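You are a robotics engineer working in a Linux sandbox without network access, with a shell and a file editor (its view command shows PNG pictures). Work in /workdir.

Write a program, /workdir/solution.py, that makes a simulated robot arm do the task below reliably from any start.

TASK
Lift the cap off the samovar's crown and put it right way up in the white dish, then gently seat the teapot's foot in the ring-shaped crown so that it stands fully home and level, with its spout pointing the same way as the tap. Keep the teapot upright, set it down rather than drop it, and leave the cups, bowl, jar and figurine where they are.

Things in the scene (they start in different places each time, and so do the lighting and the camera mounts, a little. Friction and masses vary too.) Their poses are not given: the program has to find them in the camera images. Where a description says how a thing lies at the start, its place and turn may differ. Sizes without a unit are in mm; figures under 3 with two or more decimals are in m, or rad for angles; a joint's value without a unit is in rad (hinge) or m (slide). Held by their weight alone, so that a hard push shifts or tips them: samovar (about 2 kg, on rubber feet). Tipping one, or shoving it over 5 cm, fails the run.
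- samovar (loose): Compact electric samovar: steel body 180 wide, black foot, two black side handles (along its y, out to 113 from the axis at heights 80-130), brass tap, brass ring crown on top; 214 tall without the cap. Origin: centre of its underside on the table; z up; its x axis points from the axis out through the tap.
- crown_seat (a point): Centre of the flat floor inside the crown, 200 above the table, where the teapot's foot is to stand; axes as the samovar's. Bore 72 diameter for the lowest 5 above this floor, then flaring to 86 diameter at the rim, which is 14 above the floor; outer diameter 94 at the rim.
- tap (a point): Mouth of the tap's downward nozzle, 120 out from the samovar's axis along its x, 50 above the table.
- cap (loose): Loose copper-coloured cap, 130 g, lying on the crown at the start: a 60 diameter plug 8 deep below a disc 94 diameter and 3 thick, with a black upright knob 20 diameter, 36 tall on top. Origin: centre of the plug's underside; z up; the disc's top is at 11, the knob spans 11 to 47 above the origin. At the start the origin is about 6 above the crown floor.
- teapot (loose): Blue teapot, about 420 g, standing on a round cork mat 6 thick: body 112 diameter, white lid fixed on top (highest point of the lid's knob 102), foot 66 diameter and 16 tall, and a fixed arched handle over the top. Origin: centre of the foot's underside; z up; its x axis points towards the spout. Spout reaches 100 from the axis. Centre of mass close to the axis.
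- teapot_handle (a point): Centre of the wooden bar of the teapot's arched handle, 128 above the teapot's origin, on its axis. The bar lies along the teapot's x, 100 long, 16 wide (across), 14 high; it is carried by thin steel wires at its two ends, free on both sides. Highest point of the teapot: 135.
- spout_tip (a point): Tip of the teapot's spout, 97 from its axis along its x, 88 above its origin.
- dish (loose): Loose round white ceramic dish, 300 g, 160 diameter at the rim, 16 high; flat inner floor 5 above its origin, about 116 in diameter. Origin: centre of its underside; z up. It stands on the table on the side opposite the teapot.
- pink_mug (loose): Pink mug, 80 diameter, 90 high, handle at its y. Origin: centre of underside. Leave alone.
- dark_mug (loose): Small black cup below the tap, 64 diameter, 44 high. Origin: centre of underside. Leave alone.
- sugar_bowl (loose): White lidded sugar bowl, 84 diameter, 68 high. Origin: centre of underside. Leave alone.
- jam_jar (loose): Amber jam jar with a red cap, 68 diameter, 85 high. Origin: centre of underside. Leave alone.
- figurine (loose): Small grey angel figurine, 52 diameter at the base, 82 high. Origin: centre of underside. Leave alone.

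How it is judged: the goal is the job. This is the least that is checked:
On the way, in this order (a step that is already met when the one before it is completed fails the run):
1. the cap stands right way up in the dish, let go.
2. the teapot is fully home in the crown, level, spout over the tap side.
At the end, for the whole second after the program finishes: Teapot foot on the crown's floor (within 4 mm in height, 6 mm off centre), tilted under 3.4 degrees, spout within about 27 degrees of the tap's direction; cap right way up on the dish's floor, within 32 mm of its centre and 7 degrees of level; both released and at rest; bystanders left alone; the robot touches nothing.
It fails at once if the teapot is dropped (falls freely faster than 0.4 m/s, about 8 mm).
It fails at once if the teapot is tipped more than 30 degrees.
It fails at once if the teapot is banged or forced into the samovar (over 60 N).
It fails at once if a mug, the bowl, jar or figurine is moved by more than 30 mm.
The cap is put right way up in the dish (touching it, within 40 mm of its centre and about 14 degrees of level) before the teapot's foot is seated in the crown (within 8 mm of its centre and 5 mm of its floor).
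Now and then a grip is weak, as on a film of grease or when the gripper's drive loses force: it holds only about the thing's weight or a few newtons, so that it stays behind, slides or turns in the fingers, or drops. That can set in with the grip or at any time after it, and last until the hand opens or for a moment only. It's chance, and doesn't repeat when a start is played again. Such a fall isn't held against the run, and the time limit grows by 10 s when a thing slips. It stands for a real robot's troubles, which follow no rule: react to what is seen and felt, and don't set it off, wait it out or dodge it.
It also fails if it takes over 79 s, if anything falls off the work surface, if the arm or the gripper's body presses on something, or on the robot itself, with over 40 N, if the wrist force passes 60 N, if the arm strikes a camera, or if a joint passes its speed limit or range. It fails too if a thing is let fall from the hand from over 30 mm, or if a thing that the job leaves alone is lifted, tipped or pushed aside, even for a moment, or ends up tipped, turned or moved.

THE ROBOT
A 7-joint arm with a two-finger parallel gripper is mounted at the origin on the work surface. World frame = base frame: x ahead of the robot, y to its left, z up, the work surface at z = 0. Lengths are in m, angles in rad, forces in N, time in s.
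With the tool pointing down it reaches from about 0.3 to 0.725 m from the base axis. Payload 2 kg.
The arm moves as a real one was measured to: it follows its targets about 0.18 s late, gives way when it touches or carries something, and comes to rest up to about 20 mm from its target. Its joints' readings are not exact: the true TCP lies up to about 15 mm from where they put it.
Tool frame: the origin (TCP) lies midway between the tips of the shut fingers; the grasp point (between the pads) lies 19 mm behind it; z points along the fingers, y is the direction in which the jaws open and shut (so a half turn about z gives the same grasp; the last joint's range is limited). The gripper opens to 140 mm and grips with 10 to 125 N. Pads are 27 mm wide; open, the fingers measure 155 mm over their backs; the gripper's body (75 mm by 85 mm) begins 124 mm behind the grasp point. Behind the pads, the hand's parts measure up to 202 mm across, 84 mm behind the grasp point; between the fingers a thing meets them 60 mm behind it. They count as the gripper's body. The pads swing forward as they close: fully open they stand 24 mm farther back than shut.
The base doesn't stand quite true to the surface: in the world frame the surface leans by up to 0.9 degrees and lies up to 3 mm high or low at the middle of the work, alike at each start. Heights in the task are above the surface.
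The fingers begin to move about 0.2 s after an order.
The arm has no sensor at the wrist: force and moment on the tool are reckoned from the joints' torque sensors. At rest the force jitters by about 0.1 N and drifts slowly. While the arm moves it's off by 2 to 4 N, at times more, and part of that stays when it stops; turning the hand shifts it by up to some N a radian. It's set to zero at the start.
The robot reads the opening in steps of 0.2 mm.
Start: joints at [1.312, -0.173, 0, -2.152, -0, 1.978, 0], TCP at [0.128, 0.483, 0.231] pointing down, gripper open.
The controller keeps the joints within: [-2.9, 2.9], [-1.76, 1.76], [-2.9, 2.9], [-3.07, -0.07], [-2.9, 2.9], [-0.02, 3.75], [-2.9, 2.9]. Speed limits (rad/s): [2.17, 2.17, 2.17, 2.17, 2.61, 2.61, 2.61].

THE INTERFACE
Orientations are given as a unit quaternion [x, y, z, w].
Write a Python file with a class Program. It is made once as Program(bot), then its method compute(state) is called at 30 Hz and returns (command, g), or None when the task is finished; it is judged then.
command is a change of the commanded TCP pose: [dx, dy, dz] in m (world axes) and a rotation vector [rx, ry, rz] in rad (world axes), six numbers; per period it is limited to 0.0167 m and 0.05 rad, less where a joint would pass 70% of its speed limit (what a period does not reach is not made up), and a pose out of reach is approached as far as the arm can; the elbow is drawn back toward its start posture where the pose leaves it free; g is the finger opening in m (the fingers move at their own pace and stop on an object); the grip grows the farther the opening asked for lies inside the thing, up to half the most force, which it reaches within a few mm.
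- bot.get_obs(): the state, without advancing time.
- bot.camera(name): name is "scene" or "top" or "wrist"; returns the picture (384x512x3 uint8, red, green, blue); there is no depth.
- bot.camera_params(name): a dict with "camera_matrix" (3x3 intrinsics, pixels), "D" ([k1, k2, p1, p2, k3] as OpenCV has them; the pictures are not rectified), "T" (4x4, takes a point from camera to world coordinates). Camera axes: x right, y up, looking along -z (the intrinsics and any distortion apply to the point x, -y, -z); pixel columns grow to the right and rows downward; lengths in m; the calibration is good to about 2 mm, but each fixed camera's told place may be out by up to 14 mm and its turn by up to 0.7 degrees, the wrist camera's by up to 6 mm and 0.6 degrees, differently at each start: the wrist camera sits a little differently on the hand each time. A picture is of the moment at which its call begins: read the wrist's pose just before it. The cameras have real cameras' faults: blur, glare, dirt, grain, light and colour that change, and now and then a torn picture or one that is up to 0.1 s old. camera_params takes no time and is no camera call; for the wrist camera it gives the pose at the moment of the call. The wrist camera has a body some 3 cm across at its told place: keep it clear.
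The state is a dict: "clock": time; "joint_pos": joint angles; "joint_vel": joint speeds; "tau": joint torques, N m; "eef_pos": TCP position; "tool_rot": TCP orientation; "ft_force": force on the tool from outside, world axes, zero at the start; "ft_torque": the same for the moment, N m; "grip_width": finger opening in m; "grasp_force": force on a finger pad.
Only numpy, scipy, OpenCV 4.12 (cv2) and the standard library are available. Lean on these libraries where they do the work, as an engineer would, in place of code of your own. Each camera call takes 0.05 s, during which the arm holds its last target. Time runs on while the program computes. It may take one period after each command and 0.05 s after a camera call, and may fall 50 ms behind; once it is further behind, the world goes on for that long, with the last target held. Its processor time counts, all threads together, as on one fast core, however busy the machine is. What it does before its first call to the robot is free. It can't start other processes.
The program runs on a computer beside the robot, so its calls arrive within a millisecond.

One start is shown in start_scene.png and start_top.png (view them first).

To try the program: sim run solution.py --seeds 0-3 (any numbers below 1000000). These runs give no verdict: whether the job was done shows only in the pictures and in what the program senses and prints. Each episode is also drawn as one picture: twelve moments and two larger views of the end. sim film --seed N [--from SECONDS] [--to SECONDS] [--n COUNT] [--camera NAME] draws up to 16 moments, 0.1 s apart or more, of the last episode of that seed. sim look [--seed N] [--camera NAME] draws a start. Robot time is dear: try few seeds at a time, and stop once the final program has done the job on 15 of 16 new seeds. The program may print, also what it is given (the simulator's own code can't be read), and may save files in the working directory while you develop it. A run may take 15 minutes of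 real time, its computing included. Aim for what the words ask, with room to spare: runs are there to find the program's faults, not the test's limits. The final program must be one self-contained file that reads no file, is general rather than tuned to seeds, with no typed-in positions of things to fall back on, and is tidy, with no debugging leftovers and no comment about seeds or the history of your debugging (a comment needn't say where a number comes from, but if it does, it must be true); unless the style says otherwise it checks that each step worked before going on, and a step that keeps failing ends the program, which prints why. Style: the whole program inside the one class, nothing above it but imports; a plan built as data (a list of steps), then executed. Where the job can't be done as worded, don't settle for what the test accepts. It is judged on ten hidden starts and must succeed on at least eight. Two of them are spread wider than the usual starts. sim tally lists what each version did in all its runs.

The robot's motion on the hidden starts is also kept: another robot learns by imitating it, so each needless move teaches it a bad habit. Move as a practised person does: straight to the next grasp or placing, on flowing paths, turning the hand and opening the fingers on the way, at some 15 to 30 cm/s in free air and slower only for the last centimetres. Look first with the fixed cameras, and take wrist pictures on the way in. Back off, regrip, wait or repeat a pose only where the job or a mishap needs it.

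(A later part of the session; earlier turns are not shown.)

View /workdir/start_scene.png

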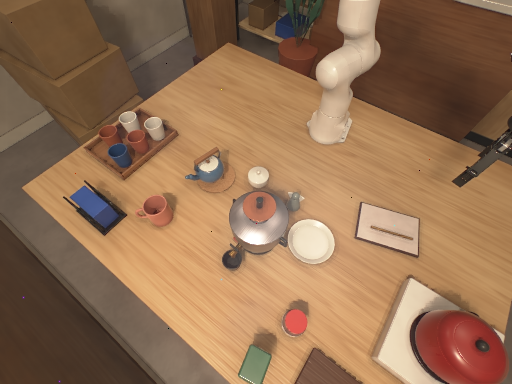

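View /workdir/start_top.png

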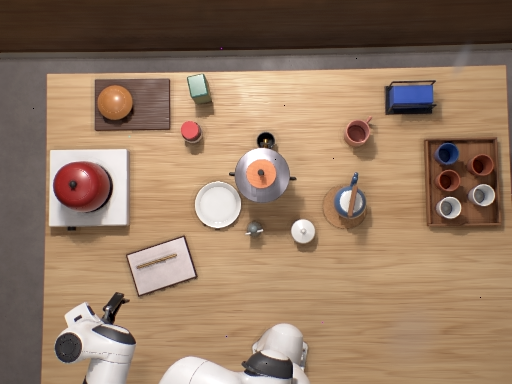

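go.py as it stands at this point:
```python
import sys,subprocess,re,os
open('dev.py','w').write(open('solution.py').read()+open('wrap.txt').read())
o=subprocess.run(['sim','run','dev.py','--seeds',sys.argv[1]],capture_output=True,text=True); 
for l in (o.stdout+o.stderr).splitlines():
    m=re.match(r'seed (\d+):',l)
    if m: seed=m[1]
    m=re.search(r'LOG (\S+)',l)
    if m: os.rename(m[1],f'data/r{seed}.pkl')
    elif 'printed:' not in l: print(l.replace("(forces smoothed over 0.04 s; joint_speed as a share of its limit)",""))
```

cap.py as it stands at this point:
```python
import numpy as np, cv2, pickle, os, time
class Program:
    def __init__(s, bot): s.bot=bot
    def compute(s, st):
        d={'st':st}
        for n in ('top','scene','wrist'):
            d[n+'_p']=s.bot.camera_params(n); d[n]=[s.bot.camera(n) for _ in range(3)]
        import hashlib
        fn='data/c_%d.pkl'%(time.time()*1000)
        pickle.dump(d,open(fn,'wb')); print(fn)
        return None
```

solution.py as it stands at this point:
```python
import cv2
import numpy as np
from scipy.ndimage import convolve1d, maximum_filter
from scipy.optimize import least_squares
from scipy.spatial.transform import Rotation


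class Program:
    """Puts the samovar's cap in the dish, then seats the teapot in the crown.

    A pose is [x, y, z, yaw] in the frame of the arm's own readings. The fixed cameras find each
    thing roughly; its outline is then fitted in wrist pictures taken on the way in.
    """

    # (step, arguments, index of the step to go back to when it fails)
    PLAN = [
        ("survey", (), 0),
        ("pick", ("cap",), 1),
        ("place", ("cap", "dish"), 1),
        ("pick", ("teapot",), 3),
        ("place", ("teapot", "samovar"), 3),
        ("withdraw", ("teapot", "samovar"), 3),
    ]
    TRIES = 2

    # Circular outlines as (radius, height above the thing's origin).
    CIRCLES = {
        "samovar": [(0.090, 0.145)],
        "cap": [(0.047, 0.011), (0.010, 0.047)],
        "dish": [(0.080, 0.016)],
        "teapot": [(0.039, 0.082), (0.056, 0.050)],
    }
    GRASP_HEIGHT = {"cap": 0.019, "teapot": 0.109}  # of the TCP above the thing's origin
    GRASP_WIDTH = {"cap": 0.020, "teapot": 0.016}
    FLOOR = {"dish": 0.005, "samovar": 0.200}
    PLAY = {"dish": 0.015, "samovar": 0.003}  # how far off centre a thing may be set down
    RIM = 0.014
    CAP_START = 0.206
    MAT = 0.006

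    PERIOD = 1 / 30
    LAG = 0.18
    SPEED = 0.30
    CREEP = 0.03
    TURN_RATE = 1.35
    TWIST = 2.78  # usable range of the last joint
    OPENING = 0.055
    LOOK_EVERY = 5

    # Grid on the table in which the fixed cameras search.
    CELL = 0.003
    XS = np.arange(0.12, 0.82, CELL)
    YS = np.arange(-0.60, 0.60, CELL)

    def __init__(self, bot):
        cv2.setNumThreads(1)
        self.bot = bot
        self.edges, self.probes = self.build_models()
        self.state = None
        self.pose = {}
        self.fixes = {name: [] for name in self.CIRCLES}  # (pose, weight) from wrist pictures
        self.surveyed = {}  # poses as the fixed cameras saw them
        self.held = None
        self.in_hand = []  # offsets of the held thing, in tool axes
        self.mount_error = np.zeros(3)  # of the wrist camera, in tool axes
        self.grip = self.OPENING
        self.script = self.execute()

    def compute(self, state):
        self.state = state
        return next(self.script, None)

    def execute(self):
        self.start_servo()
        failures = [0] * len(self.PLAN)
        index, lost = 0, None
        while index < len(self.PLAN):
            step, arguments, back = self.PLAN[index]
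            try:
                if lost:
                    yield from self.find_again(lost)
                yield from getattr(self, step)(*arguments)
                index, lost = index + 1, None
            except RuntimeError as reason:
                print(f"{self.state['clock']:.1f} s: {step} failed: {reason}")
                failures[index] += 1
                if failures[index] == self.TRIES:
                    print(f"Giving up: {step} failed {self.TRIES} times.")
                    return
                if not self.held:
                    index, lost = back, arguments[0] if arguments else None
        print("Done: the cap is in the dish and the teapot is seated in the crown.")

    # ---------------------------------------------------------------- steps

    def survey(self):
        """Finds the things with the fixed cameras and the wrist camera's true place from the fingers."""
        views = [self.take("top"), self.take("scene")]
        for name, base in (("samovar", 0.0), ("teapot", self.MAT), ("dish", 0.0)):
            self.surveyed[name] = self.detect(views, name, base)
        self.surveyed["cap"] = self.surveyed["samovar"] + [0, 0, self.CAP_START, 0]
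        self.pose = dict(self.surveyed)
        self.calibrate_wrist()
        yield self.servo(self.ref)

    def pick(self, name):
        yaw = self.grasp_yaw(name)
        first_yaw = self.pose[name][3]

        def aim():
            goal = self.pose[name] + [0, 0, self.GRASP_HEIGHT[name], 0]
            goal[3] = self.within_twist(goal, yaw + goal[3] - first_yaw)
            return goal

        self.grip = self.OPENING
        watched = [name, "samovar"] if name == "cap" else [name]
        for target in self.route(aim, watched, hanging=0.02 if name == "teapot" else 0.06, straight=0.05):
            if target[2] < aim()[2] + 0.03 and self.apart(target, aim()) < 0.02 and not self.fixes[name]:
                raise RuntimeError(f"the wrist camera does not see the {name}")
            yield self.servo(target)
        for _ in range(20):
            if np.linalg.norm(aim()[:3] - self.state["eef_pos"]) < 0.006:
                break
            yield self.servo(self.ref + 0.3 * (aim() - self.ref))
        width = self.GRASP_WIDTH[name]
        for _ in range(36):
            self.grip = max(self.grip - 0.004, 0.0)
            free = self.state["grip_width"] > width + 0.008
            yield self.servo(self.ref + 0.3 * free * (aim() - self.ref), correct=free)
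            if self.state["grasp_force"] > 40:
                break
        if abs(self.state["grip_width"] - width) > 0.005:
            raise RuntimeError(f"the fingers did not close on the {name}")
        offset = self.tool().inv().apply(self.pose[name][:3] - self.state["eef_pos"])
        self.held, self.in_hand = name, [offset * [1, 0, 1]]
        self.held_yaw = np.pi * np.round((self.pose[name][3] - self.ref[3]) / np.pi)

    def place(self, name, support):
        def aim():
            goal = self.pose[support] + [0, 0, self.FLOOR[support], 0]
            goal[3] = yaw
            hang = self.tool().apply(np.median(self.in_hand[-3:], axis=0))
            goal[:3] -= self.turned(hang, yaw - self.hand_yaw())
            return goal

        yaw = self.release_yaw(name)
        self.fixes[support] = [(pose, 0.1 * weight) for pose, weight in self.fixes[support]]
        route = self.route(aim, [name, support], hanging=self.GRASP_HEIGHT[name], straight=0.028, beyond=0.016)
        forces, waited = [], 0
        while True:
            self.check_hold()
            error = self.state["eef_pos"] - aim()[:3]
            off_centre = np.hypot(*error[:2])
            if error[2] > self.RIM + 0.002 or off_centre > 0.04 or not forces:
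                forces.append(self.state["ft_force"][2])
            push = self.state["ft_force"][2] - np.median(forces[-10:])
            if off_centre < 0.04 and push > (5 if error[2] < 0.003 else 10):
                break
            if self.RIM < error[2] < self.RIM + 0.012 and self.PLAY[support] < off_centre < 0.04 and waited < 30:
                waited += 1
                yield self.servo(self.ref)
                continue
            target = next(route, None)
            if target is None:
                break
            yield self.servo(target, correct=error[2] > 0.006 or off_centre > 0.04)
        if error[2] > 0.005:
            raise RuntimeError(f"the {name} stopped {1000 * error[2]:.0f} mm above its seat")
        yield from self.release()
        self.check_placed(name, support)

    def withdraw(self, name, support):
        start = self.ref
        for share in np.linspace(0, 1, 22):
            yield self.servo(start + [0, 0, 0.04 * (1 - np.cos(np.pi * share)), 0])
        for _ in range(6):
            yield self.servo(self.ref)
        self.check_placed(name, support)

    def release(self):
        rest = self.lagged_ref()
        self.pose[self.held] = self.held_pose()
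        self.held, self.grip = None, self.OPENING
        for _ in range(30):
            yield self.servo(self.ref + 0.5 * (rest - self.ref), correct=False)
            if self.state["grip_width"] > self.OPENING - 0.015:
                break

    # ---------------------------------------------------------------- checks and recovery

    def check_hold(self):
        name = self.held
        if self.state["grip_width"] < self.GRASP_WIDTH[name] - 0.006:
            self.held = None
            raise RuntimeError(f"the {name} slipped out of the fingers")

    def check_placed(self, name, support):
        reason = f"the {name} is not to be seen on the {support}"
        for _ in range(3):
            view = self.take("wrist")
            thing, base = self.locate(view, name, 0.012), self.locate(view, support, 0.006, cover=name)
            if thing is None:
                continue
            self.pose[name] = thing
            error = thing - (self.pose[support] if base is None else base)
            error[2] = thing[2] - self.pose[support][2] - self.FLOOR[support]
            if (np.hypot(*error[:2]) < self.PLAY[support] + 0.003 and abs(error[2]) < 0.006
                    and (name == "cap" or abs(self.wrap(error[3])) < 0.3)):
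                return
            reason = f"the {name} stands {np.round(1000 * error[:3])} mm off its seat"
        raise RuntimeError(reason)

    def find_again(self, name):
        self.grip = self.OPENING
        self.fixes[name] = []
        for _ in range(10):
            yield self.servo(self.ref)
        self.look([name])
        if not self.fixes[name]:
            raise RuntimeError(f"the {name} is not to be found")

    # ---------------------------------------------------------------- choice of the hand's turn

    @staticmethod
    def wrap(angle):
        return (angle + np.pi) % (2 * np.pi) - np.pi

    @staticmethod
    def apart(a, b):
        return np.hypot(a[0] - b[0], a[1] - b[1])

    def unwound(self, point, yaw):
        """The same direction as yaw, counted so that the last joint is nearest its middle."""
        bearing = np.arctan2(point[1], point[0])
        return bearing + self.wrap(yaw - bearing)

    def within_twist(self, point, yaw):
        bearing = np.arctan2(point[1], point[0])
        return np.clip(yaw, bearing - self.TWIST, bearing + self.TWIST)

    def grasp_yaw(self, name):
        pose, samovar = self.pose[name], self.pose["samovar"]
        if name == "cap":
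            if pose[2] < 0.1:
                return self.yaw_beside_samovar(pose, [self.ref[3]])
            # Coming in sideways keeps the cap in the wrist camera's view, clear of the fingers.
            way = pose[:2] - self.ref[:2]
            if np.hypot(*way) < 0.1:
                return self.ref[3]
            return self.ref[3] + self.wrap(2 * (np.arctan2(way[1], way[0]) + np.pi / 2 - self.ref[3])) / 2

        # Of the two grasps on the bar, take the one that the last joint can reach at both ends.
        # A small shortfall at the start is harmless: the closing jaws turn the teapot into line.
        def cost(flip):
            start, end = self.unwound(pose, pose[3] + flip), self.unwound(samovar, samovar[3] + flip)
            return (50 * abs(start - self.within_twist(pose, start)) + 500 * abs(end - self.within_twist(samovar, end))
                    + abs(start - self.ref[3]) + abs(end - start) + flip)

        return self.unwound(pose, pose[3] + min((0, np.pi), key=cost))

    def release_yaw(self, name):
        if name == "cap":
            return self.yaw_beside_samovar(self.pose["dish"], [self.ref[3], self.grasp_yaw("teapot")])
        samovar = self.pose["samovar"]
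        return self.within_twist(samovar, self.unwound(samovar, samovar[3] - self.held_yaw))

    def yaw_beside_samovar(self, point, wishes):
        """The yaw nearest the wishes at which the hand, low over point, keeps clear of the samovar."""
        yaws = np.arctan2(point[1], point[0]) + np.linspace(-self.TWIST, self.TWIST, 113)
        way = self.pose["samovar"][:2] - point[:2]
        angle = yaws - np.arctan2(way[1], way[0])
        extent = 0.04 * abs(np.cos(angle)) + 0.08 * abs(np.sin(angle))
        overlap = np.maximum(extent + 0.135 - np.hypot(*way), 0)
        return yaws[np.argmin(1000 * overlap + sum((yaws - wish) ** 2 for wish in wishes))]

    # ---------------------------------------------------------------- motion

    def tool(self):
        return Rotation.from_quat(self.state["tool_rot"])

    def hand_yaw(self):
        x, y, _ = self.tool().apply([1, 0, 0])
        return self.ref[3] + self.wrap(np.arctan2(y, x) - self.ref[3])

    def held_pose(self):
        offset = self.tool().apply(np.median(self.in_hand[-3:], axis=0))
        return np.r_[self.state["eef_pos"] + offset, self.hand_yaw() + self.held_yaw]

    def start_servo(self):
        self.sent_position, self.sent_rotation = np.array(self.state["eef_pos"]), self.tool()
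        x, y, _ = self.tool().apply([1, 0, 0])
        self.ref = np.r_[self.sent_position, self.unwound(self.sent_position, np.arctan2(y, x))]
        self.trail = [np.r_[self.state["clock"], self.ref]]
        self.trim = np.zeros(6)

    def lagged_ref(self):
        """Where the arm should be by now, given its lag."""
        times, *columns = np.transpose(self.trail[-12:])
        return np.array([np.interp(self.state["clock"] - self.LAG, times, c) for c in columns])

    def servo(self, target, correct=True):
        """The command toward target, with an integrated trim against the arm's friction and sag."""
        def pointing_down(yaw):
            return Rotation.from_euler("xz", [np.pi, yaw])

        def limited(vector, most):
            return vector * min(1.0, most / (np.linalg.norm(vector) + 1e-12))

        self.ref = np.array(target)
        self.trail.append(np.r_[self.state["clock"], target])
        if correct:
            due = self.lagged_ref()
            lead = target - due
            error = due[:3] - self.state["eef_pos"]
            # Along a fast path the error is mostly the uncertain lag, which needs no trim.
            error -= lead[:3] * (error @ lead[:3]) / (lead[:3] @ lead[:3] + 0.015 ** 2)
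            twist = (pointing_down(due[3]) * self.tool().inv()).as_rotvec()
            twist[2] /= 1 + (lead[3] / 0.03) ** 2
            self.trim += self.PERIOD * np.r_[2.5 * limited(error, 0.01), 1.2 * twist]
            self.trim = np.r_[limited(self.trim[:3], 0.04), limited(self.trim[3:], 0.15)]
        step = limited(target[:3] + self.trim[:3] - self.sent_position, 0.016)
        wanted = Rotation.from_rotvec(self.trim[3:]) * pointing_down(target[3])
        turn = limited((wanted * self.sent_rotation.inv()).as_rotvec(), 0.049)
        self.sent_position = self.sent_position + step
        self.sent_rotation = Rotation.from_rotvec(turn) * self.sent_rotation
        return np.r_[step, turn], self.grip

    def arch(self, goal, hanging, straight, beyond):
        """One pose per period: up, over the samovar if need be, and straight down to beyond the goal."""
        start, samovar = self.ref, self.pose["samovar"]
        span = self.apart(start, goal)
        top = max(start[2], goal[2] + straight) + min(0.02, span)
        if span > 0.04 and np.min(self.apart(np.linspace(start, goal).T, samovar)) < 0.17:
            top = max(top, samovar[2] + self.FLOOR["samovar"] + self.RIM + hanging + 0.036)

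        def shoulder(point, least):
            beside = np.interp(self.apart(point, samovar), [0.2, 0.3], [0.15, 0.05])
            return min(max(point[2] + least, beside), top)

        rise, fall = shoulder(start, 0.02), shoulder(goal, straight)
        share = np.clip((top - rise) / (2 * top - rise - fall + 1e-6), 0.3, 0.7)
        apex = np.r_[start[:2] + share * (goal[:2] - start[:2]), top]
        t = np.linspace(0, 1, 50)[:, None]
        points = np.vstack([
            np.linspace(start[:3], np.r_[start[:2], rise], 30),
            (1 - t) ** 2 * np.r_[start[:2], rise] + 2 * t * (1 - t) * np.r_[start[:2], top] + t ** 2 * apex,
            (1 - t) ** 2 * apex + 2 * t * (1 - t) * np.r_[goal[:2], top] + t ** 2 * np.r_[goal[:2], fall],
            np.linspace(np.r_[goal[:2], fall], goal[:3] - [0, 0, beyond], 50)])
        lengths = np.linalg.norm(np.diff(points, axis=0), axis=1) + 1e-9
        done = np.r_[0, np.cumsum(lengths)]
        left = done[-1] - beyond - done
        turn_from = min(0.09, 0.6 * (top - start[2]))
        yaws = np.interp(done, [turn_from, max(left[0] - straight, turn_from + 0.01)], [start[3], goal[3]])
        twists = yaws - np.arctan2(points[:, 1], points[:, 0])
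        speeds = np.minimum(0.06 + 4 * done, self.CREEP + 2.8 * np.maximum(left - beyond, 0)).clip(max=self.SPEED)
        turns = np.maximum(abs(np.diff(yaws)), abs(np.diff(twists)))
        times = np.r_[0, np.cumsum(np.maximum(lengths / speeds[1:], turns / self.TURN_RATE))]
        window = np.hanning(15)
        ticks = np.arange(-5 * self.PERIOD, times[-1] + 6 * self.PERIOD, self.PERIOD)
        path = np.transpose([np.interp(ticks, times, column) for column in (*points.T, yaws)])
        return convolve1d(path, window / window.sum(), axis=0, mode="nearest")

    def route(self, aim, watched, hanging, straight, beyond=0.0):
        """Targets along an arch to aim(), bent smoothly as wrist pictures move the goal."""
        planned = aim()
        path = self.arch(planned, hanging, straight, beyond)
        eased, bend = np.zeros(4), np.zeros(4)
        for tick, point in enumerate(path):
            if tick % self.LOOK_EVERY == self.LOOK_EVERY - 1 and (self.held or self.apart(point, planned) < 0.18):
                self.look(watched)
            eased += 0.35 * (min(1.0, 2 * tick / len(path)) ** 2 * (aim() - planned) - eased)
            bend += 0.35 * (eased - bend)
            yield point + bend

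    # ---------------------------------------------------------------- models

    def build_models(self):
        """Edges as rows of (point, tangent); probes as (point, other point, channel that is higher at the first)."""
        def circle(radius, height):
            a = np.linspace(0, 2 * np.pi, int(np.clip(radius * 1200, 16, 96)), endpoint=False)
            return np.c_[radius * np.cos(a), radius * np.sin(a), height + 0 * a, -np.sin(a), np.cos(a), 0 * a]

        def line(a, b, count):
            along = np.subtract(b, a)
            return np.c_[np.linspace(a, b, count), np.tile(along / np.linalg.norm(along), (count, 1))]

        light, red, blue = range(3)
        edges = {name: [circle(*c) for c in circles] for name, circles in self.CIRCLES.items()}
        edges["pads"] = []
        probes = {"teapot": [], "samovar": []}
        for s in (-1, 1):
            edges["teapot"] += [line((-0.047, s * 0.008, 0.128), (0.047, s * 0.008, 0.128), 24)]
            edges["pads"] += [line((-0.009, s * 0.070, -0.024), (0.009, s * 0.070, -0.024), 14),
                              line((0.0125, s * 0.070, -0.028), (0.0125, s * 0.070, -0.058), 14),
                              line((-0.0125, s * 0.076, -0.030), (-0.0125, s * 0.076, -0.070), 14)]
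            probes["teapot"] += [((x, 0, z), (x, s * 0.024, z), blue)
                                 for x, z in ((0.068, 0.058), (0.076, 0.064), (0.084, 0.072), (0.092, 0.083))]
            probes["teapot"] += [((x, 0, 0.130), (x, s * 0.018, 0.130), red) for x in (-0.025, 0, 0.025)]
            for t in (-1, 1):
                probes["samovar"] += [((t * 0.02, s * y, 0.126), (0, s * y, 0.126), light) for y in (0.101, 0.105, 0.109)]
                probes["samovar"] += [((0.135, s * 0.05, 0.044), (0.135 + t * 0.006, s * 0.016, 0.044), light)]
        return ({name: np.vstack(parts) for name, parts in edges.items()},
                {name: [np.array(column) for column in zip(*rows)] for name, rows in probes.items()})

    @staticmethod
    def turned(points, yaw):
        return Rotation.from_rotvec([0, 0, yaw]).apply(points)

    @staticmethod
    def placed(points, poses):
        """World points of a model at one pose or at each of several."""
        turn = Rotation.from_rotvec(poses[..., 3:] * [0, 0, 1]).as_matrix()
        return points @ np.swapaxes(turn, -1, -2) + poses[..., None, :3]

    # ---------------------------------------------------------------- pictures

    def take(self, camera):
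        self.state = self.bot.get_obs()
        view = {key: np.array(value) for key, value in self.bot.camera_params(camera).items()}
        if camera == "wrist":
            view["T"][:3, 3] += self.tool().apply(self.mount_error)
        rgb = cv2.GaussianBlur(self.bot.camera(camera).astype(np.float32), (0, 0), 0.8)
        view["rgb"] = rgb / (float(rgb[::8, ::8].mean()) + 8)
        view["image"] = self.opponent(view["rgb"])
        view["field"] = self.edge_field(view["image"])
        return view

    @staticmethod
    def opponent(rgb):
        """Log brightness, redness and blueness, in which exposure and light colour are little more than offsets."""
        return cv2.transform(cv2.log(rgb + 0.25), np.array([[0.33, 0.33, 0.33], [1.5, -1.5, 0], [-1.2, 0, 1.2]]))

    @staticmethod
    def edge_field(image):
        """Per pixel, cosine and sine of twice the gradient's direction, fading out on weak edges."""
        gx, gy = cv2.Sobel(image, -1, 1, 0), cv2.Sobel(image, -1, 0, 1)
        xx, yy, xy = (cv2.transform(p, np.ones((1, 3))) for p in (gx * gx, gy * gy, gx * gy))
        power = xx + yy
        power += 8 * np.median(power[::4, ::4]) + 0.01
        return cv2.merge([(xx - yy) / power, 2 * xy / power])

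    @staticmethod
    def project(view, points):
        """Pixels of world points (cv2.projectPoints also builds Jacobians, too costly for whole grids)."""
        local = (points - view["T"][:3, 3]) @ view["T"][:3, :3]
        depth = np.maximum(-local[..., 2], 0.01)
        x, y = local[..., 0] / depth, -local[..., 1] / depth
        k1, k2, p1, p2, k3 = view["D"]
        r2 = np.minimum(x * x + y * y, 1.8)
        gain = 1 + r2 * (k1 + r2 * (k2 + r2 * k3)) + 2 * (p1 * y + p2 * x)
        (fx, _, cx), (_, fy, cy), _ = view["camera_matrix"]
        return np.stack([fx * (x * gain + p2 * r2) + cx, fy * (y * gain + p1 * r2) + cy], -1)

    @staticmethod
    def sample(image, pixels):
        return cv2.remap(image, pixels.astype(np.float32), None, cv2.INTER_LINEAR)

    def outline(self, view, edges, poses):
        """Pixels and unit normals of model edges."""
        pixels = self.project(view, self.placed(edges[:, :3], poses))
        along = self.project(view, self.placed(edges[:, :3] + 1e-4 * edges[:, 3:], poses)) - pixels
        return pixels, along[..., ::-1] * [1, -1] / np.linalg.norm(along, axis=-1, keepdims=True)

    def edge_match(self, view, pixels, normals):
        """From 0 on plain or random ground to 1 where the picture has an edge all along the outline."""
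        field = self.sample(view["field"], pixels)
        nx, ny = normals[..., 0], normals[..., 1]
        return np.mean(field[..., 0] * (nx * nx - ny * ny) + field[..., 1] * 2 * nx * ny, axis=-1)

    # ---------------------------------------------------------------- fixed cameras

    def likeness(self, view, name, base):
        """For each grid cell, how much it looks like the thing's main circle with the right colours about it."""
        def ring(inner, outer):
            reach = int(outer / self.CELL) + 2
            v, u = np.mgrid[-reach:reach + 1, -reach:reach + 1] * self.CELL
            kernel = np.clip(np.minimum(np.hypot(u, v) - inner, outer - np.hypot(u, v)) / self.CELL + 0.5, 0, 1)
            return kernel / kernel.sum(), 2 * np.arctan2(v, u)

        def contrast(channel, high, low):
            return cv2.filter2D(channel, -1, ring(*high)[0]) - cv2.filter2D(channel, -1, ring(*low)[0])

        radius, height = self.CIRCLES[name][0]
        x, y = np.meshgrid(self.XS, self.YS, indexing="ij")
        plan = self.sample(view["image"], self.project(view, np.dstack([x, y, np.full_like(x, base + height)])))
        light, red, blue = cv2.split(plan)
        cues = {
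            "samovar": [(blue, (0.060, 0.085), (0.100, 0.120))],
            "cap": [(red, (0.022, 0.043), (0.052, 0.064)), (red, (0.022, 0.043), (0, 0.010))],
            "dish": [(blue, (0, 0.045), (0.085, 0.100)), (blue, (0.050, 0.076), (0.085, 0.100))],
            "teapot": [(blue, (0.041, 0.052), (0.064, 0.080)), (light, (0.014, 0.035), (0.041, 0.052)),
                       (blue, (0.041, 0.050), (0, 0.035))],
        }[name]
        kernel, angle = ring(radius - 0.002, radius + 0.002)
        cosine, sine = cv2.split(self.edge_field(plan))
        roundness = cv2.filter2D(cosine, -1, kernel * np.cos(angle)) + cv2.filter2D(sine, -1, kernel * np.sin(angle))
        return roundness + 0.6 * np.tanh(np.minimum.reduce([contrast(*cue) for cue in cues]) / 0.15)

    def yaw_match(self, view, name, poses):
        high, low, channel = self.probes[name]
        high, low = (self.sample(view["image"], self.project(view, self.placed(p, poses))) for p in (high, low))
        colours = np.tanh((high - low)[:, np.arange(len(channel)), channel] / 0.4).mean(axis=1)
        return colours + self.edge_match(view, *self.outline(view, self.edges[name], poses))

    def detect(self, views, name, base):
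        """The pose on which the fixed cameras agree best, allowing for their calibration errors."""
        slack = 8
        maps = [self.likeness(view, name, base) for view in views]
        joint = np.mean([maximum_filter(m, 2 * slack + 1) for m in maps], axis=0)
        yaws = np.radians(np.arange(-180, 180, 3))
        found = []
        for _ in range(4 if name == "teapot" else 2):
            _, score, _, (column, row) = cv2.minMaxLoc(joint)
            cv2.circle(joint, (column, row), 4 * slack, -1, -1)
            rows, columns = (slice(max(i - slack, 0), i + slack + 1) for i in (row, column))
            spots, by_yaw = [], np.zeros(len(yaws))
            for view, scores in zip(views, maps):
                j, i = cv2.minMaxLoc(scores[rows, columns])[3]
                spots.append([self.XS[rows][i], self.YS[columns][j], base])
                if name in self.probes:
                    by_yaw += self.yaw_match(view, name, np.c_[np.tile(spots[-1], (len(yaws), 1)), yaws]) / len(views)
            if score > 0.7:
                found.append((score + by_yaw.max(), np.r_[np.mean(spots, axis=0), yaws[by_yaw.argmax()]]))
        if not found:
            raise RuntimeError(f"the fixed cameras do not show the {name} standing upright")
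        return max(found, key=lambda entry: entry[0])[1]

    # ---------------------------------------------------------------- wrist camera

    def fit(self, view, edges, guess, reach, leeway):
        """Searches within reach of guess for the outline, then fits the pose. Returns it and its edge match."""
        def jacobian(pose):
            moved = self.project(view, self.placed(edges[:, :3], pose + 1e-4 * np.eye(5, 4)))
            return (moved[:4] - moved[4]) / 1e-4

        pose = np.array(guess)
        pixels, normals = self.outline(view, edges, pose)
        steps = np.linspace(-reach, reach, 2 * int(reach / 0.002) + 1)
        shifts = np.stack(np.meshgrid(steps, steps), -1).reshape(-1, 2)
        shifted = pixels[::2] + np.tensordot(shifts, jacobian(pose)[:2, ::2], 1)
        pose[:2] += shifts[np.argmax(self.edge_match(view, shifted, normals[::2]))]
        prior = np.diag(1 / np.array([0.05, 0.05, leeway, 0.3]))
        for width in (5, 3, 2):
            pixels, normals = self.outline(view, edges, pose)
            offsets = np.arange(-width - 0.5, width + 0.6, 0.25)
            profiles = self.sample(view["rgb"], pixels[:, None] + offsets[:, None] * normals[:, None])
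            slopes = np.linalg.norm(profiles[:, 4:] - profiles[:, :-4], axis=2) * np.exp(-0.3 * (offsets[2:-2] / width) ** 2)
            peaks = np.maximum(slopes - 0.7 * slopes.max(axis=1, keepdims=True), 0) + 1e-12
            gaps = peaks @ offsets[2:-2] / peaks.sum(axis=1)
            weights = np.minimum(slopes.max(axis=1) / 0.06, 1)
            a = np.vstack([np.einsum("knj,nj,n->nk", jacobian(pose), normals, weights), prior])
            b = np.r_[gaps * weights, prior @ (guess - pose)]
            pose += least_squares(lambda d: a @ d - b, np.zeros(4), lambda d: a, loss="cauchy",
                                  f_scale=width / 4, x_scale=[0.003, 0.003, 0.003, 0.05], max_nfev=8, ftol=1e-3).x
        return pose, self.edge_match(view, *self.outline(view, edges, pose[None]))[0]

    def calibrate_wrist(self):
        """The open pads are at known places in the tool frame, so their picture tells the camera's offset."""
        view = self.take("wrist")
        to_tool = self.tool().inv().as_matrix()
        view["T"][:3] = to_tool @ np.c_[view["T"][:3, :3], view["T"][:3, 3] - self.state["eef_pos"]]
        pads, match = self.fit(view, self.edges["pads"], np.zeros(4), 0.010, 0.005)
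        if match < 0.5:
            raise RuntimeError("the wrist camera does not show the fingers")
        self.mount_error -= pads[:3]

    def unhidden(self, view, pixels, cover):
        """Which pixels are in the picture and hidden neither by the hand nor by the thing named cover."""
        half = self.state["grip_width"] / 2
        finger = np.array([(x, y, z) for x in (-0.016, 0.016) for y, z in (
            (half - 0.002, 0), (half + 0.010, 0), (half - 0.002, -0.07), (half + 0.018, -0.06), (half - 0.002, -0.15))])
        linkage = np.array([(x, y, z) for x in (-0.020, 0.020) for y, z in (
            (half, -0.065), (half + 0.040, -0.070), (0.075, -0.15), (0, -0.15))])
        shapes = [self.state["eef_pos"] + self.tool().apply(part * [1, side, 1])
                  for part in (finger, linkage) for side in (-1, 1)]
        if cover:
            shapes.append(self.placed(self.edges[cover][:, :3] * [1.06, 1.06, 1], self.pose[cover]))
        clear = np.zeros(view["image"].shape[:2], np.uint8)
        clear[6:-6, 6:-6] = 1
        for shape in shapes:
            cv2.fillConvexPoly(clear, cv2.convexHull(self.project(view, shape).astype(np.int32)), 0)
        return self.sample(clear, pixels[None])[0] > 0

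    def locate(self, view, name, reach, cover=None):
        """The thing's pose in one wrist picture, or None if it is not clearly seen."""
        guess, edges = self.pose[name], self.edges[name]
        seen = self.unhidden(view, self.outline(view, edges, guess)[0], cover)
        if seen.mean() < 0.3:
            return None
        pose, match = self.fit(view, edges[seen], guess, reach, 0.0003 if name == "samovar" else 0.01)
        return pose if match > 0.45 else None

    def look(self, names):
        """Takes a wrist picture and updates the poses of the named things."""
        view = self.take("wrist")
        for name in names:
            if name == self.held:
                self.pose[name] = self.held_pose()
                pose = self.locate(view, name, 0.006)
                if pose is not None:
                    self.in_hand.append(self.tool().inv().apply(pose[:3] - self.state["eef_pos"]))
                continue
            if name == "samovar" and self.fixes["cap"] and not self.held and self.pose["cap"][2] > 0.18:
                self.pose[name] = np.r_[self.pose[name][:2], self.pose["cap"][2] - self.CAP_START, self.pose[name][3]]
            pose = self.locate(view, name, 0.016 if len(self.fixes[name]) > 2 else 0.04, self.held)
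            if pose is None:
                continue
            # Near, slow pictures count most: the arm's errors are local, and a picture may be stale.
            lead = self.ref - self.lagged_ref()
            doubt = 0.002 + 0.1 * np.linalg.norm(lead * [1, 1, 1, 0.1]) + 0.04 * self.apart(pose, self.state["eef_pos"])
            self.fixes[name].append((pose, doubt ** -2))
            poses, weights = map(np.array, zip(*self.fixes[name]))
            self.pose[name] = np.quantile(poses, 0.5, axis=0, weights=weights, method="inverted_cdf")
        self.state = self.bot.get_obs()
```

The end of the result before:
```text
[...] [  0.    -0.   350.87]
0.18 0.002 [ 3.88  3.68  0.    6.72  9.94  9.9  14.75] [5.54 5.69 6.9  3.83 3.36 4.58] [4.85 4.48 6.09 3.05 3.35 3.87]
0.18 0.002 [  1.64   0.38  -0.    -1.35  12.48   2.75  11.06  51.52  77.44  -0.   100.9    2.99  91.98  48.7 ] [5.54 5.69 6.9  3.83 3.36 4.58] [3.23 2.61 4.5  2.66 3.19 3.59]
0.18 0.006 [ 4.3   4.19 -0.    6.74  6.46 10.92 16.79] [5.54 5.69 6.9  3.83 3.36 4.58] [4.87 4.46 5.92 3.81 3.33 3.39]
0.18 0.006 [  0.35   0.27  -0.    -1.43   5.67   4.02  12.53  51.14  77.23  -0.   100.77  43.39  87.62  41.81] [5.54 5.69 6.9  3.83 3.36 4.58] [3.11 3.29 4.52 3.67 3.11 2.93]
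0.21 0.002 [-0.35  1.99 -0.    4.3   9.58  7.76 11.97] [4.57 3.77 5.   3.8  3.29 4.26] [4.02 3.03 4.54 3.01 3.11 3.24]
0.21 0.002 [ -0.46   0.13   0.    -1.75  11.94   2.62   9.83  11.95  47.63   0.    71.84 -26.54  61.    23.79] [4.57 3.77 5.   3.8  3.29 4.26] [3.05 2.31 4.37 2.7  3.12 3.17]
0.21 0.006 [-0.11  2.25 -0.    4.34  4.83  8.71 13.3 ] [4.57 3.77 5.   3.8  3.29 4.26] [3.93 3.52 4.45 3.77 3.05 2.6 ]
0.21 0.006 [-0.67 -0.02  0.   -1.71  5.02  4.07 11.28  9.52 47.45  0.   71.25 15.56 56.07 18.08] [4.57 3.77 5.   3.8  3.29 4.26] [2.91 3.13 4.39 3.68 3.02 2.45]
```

```bash
cd /workdir; python3 - <<'E'
s=open('solution.py').read()
def rep(a,b):
    global s
    assert s.count(a)==1,a
    s=s.replace(a,b)
def between(a,b,new):
    global s
    i=s.index(a); j=s.index(b,i); s=s[:i]+new+s[j:]
between('    # (step, arguments','    PERIOD =','''    # (step, thing, where it belongs, index of the step to go back to when it fails)
    PLAN = [
        ("survey", None, None, 0),
        ("pick", "cap", "dish", 1),
        ("place", "cap", "dish", 1),
        ("pick", "teapot", "samovar", 3),
        ("place", "teapot", "samovar", 3),
        ("withdraw", "teapot", "samovar", 3),
    ]
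    TRIES = 4

    # Circular outlines as (radius, height above the thing's origin).
    CIRCLES = {
        "samovar": [(0.090, 0.152)],  # shoulder
        "cap": [(0.047, 0.011), (0.010, 0.047)],  # disc, knob
        "dish": [(0.080, 0.016)],  # rim
        "teapot": [(0.038, 0.086)],  # lid
    }
    GRASP_HEIGHT = {"cap": 0.019, "teapot": 0.106}  # of the TCP above the thing's origin
    GRASP_WIDTH = {"cap": 0.020, "teapot": 0.016}
    FLOOR = {"dish": 0.005, "samovar": 0.200}
    PLAY = {"dish": 0.015, "samovar": 0.003}  # how far off its seat a thing may be set down
    RIM = 0.014  # of the crown, above its floor
    CAP_START = 0.206
    MAT = 0.006

''')
rep('LAG = 0.18','LAG = 0.23')
rep('    LOOK_EVERY = 5\n','    FIRM = 35.0  # least pad force of a sound grip\n    LOOK_EVERY = 5  # periods\n')
rep('''        self.surveyed = {}  # poses as the fixed cameras saw them
''','''        self.surveyed_samovar = None  # as the fixed cameras saw it
        self.grasped_at = None  # the hand's pose at the last grasp
        self.held_yaw = 0.0
''')
between('    def execute(self)','    # ---------------------------------------------------------------- choice','''    def execute(self):
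        self.start_servo()
        failures = [0] * len(self.PLAN)
        index, lost = 0, False
        while index < len(self.PLAN):
            step, name, support, back = self.PLAN[index]
            try:
                if lost:
                    yield from self.find_again(name, support)
                    index = back if step == "pick" or self.misplacement(name, support) else index + 1
                    lost = False
                else:
                    yield from getattr(self, step)(name, support)
                    index += 1
            except RuntimeError as reason:
                print(f"{self.state['clock']:.1f} s, {step}: {reason}")
                failures[index] += 1
                if failures[index] == self.TRIES:
                    print(f"Giving up: {step} failed {self.TRIES} times.")
                    return
                lost = name is not None and not self.held
        print("Done: the cap is in the dish and the teapot is seated in the crown.")

    # ---------------------------------------------------------------- steps

    def survey(self, *_):
        """Finds the things with the fixed cameras and the wrist camera's true place from the fingers."""
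        views = [self.take("top"), self.take("scene")]
        for name, base in (("samovar", 0.0), ("teapot", self.MAT), ("dish", 0.0)):
            self.pose[name] = self.detect(views, name, base)
            if self.pose[name] is None:
                raise RuntimeError(f"the fixed cameras do not show the {name}")
        self.surveyed_samovar = self.pose["samovar"]
        self.pose["cap"] = self.pose["samovar"] + [0, 0, self.CAP_START, 0]
        self.calibrate_wrist()
        yield self.servo(self.ref)

    def pick(self, name, _):
        def aim():
            goal = self.pose[name] + [0, 0, self.GRASP_HEIGHT[name], turn]
            goal[3] = self.within_twist(goal, goal[3])
            return goal

        turn = self.grasp_yaw(name) - self.pose[name][3]
        watched = [name, "samovar"] if name == "cap" else [name]
        for target in self.route(aim, watched, hanging=0.06 if name == "cap" else 0.02, straight=0.05):
            if np.linalg.norm((target - aim())[:3]) < 0.03 and not self.fixes[name]:
                raise RuntimeError(f"the wrist camera does not show the {name}")
            if np.linalg.norm(self.state["ft_force"]) > 20:
                raise RuntimeError(f"the hand met something on its way to the {name}")
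            yield self.servo(target)
        for _ in range(20):
            if np.linalg.norm(aim()[:3] - self.state["eef_pos"]) < 0.008:
                break
            yield self.servo(self.ref + 0.3 * (aim() - self.ref))
        width = self.GRASP_WIDTH[name]
        for _ in range(30):
            self.grip = max(self.grip - 0.004, 0.0)
            free = self.state["grip_width"] > width + 0.008
            yield self.servo(self.ref + 0.3 * free * (aim() - self.ref), correct=free)
            if self.state["grasp_force"] > self.FIRM:
                break
        if abs(self.state["grip_width"] - width) > 0.007 or self.state["grasp_force"] < self.FIRM:
            raise RuntimeError(f"the fingers did not close firmly on the {name}")
        offset = self.tool().inv().apply(self.pose[name][:3] - self.state["eef_pos"])
        self.held, self.in_hand = name, [offset * [1, 0, 1]]
        self.held_yaw = np.pi * np.round((self.pose[name][3] - self.ref[3]) / np.pi)
        self.grasped_at = np.r_[self.state["eef_pos"], self.ref[3]]
        for other in ("dish", "teapot"):
            if not self.fixes[other] and self.surveyed_samovar is not None:
                self.pose[other] = self.pose[other] + (self.pose["samovar"] - self.surveyed_samovar) * [1, 1, 1, 0]
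        self.surveyed_samovar = None

    def place(self, name, support):
        def aim():
            hang = self.turned(self.held_pose()[:3] - self.state["eef_pos"], yaw - self.hand_yaw())
            return np.r_[self.seat(support)[:3] - hang, yaw]

        yaw = self.release_yaw(name)
        self.fixes[support] = [(pose, 0.1 * weight) for pose, weight in self.fixes[support]]
        route = self.route(aim, [name, support], hanging=self.GRASP_HEIGHT[name], straight=0.034, beyond=0.03)
        forces, heights, waited = [self.state["ft_force"][2]], [], 0
        while True:
            yield from self.check_hold()
            goal, position = aim(), self.state["eef_pos"]
            above, off_centre = position[2] - goal[2], self.apart(position, goal)
            landing = off_centre < 0.04 and above < self.RIM + 0.003 and self.ref[2] < position[2]
            heights.append(position[2])
            if not landing:
                forces.append(self.state["ft_force"][2])
            push = self.state["ft_force"][2] - np.median(forces[-15:])
            stalled_by = (position[2] - self.lagged_ref()[2]) * (np.ptp(heights[-4:]) < 0.0004)
            if landing and above < self.PLAY[support] + 0.002 and (push > 5 or stalled_by > 0.004):
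                break
            if push > 15 or landing and stalled_by > 0.014:
                raise RuntimeError(f"the {name} is held up {1000 * above:.0f} mm above its seat")
            at_rim = self.RIM < self.ref[2] - goal[2] < self.RIM + 0.005
            if at_rim and self.PLAY[support] < off_centre < 0.04 and waited < 30:
                waited += 1
                target = self.ref
            else:
                target = next(route, None)
            if target is None:
                raise RuntimeError(f"the {name} did not touch down")
            yield self.servo(target, correct=not landing or above > 0.008 and push < 3)
        yield from self.release()
        self.check_placed(name, support)

    def withdraw(self, name, support):
        yield from self.glide(self.ref + [0, 0, 0.08, 0])
        self.check_placed(name, support)

    def release(self):
        rest = np.r_[self.ref[:2], self.state["eef_pos"][2] - 0.002, self.ref[3]]
        self.pose[self.held] = self.held_pose()
        self.held, self.grip = None, self.OPENING
        for _ in range(30):
            yield self.servo(self.ref + 0.3 * (rest - self.ref), correct=False)
            if self.state["grip_width"] > 0.032:
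                break

    # ---------------------------------------------------------------- checks and recovery

    def seat(self, support):
        return self.pose[support] + [0, 0, self.FLOOR[support], 0]

    def check_hold(self):
        """Notices a lost thing, and sets a weakly held one back while it is still over where it stood."""
        name = self.held
        if self.state["grip_width"] < self.GRASP_WIDTH[name] / 2:
            self.held = None
            raise RuntimeError(f"the {name} slipped out of the fingers")
        slid = np.median(self.in_hand[-3:], axis=0)[2] - self.in_hand[0][2]
        weak = self.state["grasp_force"] < 0.8 * self.FIRM or slid > 0.012
        if weak and self.apart(self.ref, self.grasped_at) < 0.03:
            yield from self.glide(np.r_[self.grasped_at[:2], self.state["eef_pos"][2], self.grasped_at[3]])
            yield from self.glide(self.grasped_at, most_push=6)
            yield from self.glide(self.ref, most_push=6)
            yield from self.release()
            raise RuntimeError(f"the grip on the {name} was weak, so it was set back")

    def misplacement(self, name, support):
        """What is wrong with the way the released thing stands, or None if it is home."""
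        reason = f"the {name} is not to be seen on the {support}"
        for _ in range(3):
            view = self.take("wrist")
            thing = self.locate(view, name, 0.012)
            if thing is None:
                continue
            self.pose[name] = thing
            base = self.locate(view, support, 0.008, cover=name)
            off_centre = self.apart(thing, self.pose[support] if base is None else base)
            _, _, above, turn = thing - self.seat(support)
            if off_centre > self.PLAY[support] + 0.004 or above > self.PLAY[support] + 0.002:
                reason = f"the {name} stands {1000 * off_centre:.0f} mm off centre and {1000 * above:.0f} mm high"
            elif name == "teapot" and abs(self.wrap(turn)) > 0.3:
                reason = "the spout does not point the way of the tap"
            elif name == "teapot" and np.hypot(*self.lean(view, thing)) > 0.08:
                reason = "the teapot leans"
            else:
                return None
        return reason

    def check_placed(self, name, support):
        reason = self.misplacement(name, support)
        if reason:
            raise RuntimeError(reason)

    def find_again(self, name, support):
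        """Opens the hand and looks below it; failing that, makes way for the fixed cameras."""
        self.grip, self.fixes[name] = self.OPENING, []
        yield from self.glide(self.ref)
        yield from self.glide(self.ref + [0, 0, 0.02, 0])
        for _ in range(2):
            view = self.take("wrist")
            for base in (self.MAT, self.FLOOR["samovar"]):
                guess = self.detect([view], name, self.pose["samovar"][2] + base)
                if guess is None:
                    continue
                self.pose[name] = guess
                pose = self.locate(view, name, 0.012)
                if pose is not None:
                    self.pose[name] = pose
                    return
            yield from self.glide(self.ref + [0, 0, 0.04 * (self.ref[2] < 0.33), 0])
        for target in self.route(lambda: self.home, [], hanging=0.14, straight=0.0):
            yield self.servo(target)
        views = [self.take("top"), self.take("scene")]
        for base in (self.MAT, self.FLOOR["samovar"]):
            guess = self.detect(views, name, base)
            if guess is not None:
                self.pose[name] = guess
                return
        raise RuntimeError(f"no camera shows the {name} standing right way up")

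''')
rep('''        self.trim = np.zeros(6)
''','''        self.trim = np.zeros(6)
        self.home = self.ref
''')
rep('np.r_[2.5 * limited(error, 0.01), 1.2 * twist]','np.r_[2.5 * limited(error, 0.01), [0.3, 0.3, 1.5] * twist]')
rep('self.CREEP + 2.8 * np.maximum(left - beyond, 0)','self.CREEP + 3 * np.maximum(left - 0.4 * beyond, 0)')
rep('0.06 + 4 * done','0.07 + 4 * done')
rep('''            if tick % self.LOOK_EVERY == self.LOOK_EVERY - 1 and (self.held or self.apart(point, planned) < 0.18):''','''            if watched and (tick + 1) % self.LOOK_EVERY == 0 and (self.held or self.apart(point, planned) < 0.18):''')
rep('''    # ---------------------------------------------------------------- models
''','''    def glide(self, goal, most_push=np.inf):
        """A short straight move, broken off if the hand is pushed up too hard."""
        start = self.ref
        seconds = 0.3 + np.linalg.norm((goal - start) * [1, 1, 1, 0.2]) / 0.18
        for share in np.linspace(0, 1, int(seconds / self.PERIOD)):
            if self.state["ft_force"][2] > most_push:
                return
            yield self.servo(start + (goal - start) * (1 - np.cos(np.pi * share)) / 2)

    # ---------------------------------------------------------------- models
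''')
rep('''        edges["pads"] = []
''','''        lid = edges["teapot"][0]
        edges.update(teapot=[lid[abs(lid[:, 1]) > 0.011]], bar=[], pads=[])
''')
rep('''            edges["teapot"] += [line((-0.047, s * 0.008, 0.128), (0.047, s * 0.008, 0.128), 24)]
''','''            side = line((-0.046, s * 0.008, 0.129), (0.046, s * 0.008, 0.129), 16)
            edges["teapot"] += [side]
            edges["bar"] += [side, line((s * 0.050, -0.005, 0.133), (s * 0.050, 0.005, 0.133), 6)]
''')
rep('''        probes = {"teapot": [], "samovar": []}
''','''        edges["teapot body"] = [circle(0.058, 0.050), line((0.08, 0, 0.088), (0.102, 0, 0.088), 2)]
        edges["cap body"] = [circle(0.050, 0.011)]
        probes = {"teapot": [], "samovar": []}
''')
rep('self.edges[cover][:, :3] * [1.06, 1.06, 1]','self.edges[cover + " body"][:, :3]')
rep('np.clip(radius * 1200, 16, 96)','np.clip(radius * 1600, 16, 96)')
rep('''        if not found:
            raise RuntimeError(f"the fixed cameras do not show the {name} standing upright")
        return max(found, key=lambda entry: entry[0])[1]''','''        return max(found, key=lambda entry: entry[0])[1] if found else None''')
rep('"""The pose on which the fixed cameras agree best, allowing for their calibration errors."""','"""The pose on which the views agree best, allowing for their calibration errors, or None."""')
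rep('if score > 0.7:','if score + by_yaw.max() > (1.6 if name in self.probes else 1.0):')
between('            a = np.vstack([np.einsum','        return pose, self.edge_match','''            a = np.einsum("knj,nj->nk", jacobian(pose), normals)
            step = np.zeros(4)
            for _ in range(5):
                robust = weights / np.hypot(1, (a @ step - gaps) / (width / 4))
                step = np.linalg.lstsq(np.vstack([a * robust[:, None], prior]),
                                       np.r_[gaps * robust, prior @ (guess - pose)])[0]
            pose += step
''')
rep('from scipy.optimize import least_squares\n','')
rep('''        half = self.state["grip_width"] / 2
''','''        half = max(self.state["grip_width"] / 2, 0.013)
''')
rep('0.0003 if name == "samovar" else 0.01','0.004')
between('            if name == "samovar" and self.fixes["cap"]','            pose = self.locate(view, name, 0.016','')
rep('''    def look(self, names):''','''    def lean(self, view, pose):
        """The teapot's lean toward x and y, from where its bar stands over its lid."""
        lid, bar = self.edges["teapot"], self.edges["bar"]
        lid = lid[(lid[:, 2] < 0.1) & self.unhidden(view, self.outline(view, lid, pose)[0], None)]
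        # The bar's end that faces the camera is rounded and gives no clear edge.
        facing = np.sign(self.turned(view["T"][:3, 3] - pose[:3], -pose[3])[0])
        bar = bar[facing * bar[:, 0] < 0.049]
        low, high = (self.fit(view, edges, pose, 0.006, 1e-5)[0] for edges in (lid, bar))
        return (high - low)[:2] / (bar[0, 2] - lid[0, 2])

    def look(self, names):''')
open('solution.py','w').write(s)
w=open('wrap.txt').read()
w=w.replace("    def compute(s, st):","""    def lean(s, view, pose):
        s.cur = 'lean'; r = Base.lean(s, view, pose); b = [f[3] for f in s.bot.pics[-1]['fits'] if f[0] == 'samovar']
        print('%.1f lean' % s.state['clock'], np.degrees(r).round(1), 'off', ((pose - s.seat('samovar')) * [1e3, 1e3, 1e3, 57.3]).round(1), [((pose - x)[:3] * 1e3).round(1) for x in b]); return r
    def release(s):
        sup = 'dish' if s.held == 'cap' else 'samovar'
        print('%.1f release' % s.state['clock'], s.held, ((s.held_pose() - s.seat(sup))[:3] * 1e3).round(1), 'in hand', (s.in_hand[0] * 1e3).round(1), (s.in_hand[-1] * 1e3).round(1), 'minF %.0f' % min([e['st']['grasp_force'] for e in s.log if e['held'] == s.held] or [-1]))
        yield from Base.release(s)
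    def compute(s, st):""")
open('wrap.txt','w').write(w)
E
python3 go.py 0-3
```

```text
seed 0: ran (22.52 s, 0.24 s of it while the program computed)
  peaks : {'wrist_N': 5.98, 'joint_speed': 0.45}
    9.2 release cap [-2.1  2.1  0.8] in hand [-1.2 -0.  17.9] [-0.9  0.1 18.2] minF 55
    20.0 release teapot [2.4 1.1 2.8] in hand [ -0.3   0.  106.9] [  0.9  -1.7 107.6] minF 61
    20.3 lean [-0.4  0.3] off [ -3.2   2.3   2.4 359.5] [array([ -2.9,   2.1, 202.2])]
    21.1 lean [-0.1  0.4] off [ -2.6   0.6   1.5 359.2] [array([ -2.7,   2.1, 201.2])]
    Done: the cap is in the dish and the teapot is seated in the crown.
seed 1: ran (21.76 s, 0.26 s of it while the program computed)
  peaks : {'wrist_N': 6.53, 'joint_speed': 0.33}
    9.4 release cap [ 1.3 -0.4  1.2] in hand [-3.5 -0.  18.1] [-3.4  0.3 15.9] minF 41
    19.3 release teapot [1.8 2.3 3.2] in hand [  3.3  -0.  104.2] [  4.1  -0.  103.4] minF 61
    19.6 lean [-0.4  0.5] off [-1.8  2.4  3.5 -0.3] [array([ -1.5,   2. , 203. ])]
    20.3 lean [0.1 0.6] off [-1.1  0.9  1.6 -0.5] [array([ -1.4,   2. , 201.7])]
    Done: the cap is in the dish and the teapot is seated in the crown.
seed 2: ran (21.87 s, 0.24 s of it while the program computed)
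  peaks : {'wrist_N': 6.06, 'joint_speed': 0.46}
    9.3 release cap [0.3 1.1 0.2] in hand [-3.5  0.  18.5] [-3.  -0.1 18. ] minF 56
    20.5 s, place: the teapot is held up 6 mm above its seat
    20.5 s, place: the teapot is held up 6 mm above its seat
    20.5 s, place: the teapot is held up 6 mm above its seat
    20.5 s, place: the teapot is held up 6 mm above its seat
    Giving up: place failed 4 times.
seed 3: ran (22.28 s, 0.23 s of it while the program computed)
  peaks : {'wrist_N': 5.51, 'joint_speed': 0.46}
    9.1 release cap [ 0.1  0.1 -1. ] in hand [ 0.2 -0.  20. ] [-0.7  0.3 19.5] minF 56
    19.8 release teapot [2.1 0.3 2.5] in hand [ -0.5   0.  107. ] [  0.8  -0.5 107.3] minF 61
    20.1 lean [0.1 0.8] off [  0.    1.3   2.9 359.9] [array([ -0.3,   1. , 202.5])]
    20.9 lean [-0.1  0.5] off [  0.6  -0.4   1.3 359.6] [array([  0.3,   0.7, 201. ])]
    Done: the cap is in the dish and the teapot is seated in the crown.
seed 0 drawn, picture: /workdir/pics/film_19_0.png
seed 1 drawn, picture: /workdir/pics/film_19_1.png
seed 2 drawn, picture: /workdir/pics/film_19_2.png
seed 3 drawn, picture: /workdir/pics/film_19_3.png
4 run
```

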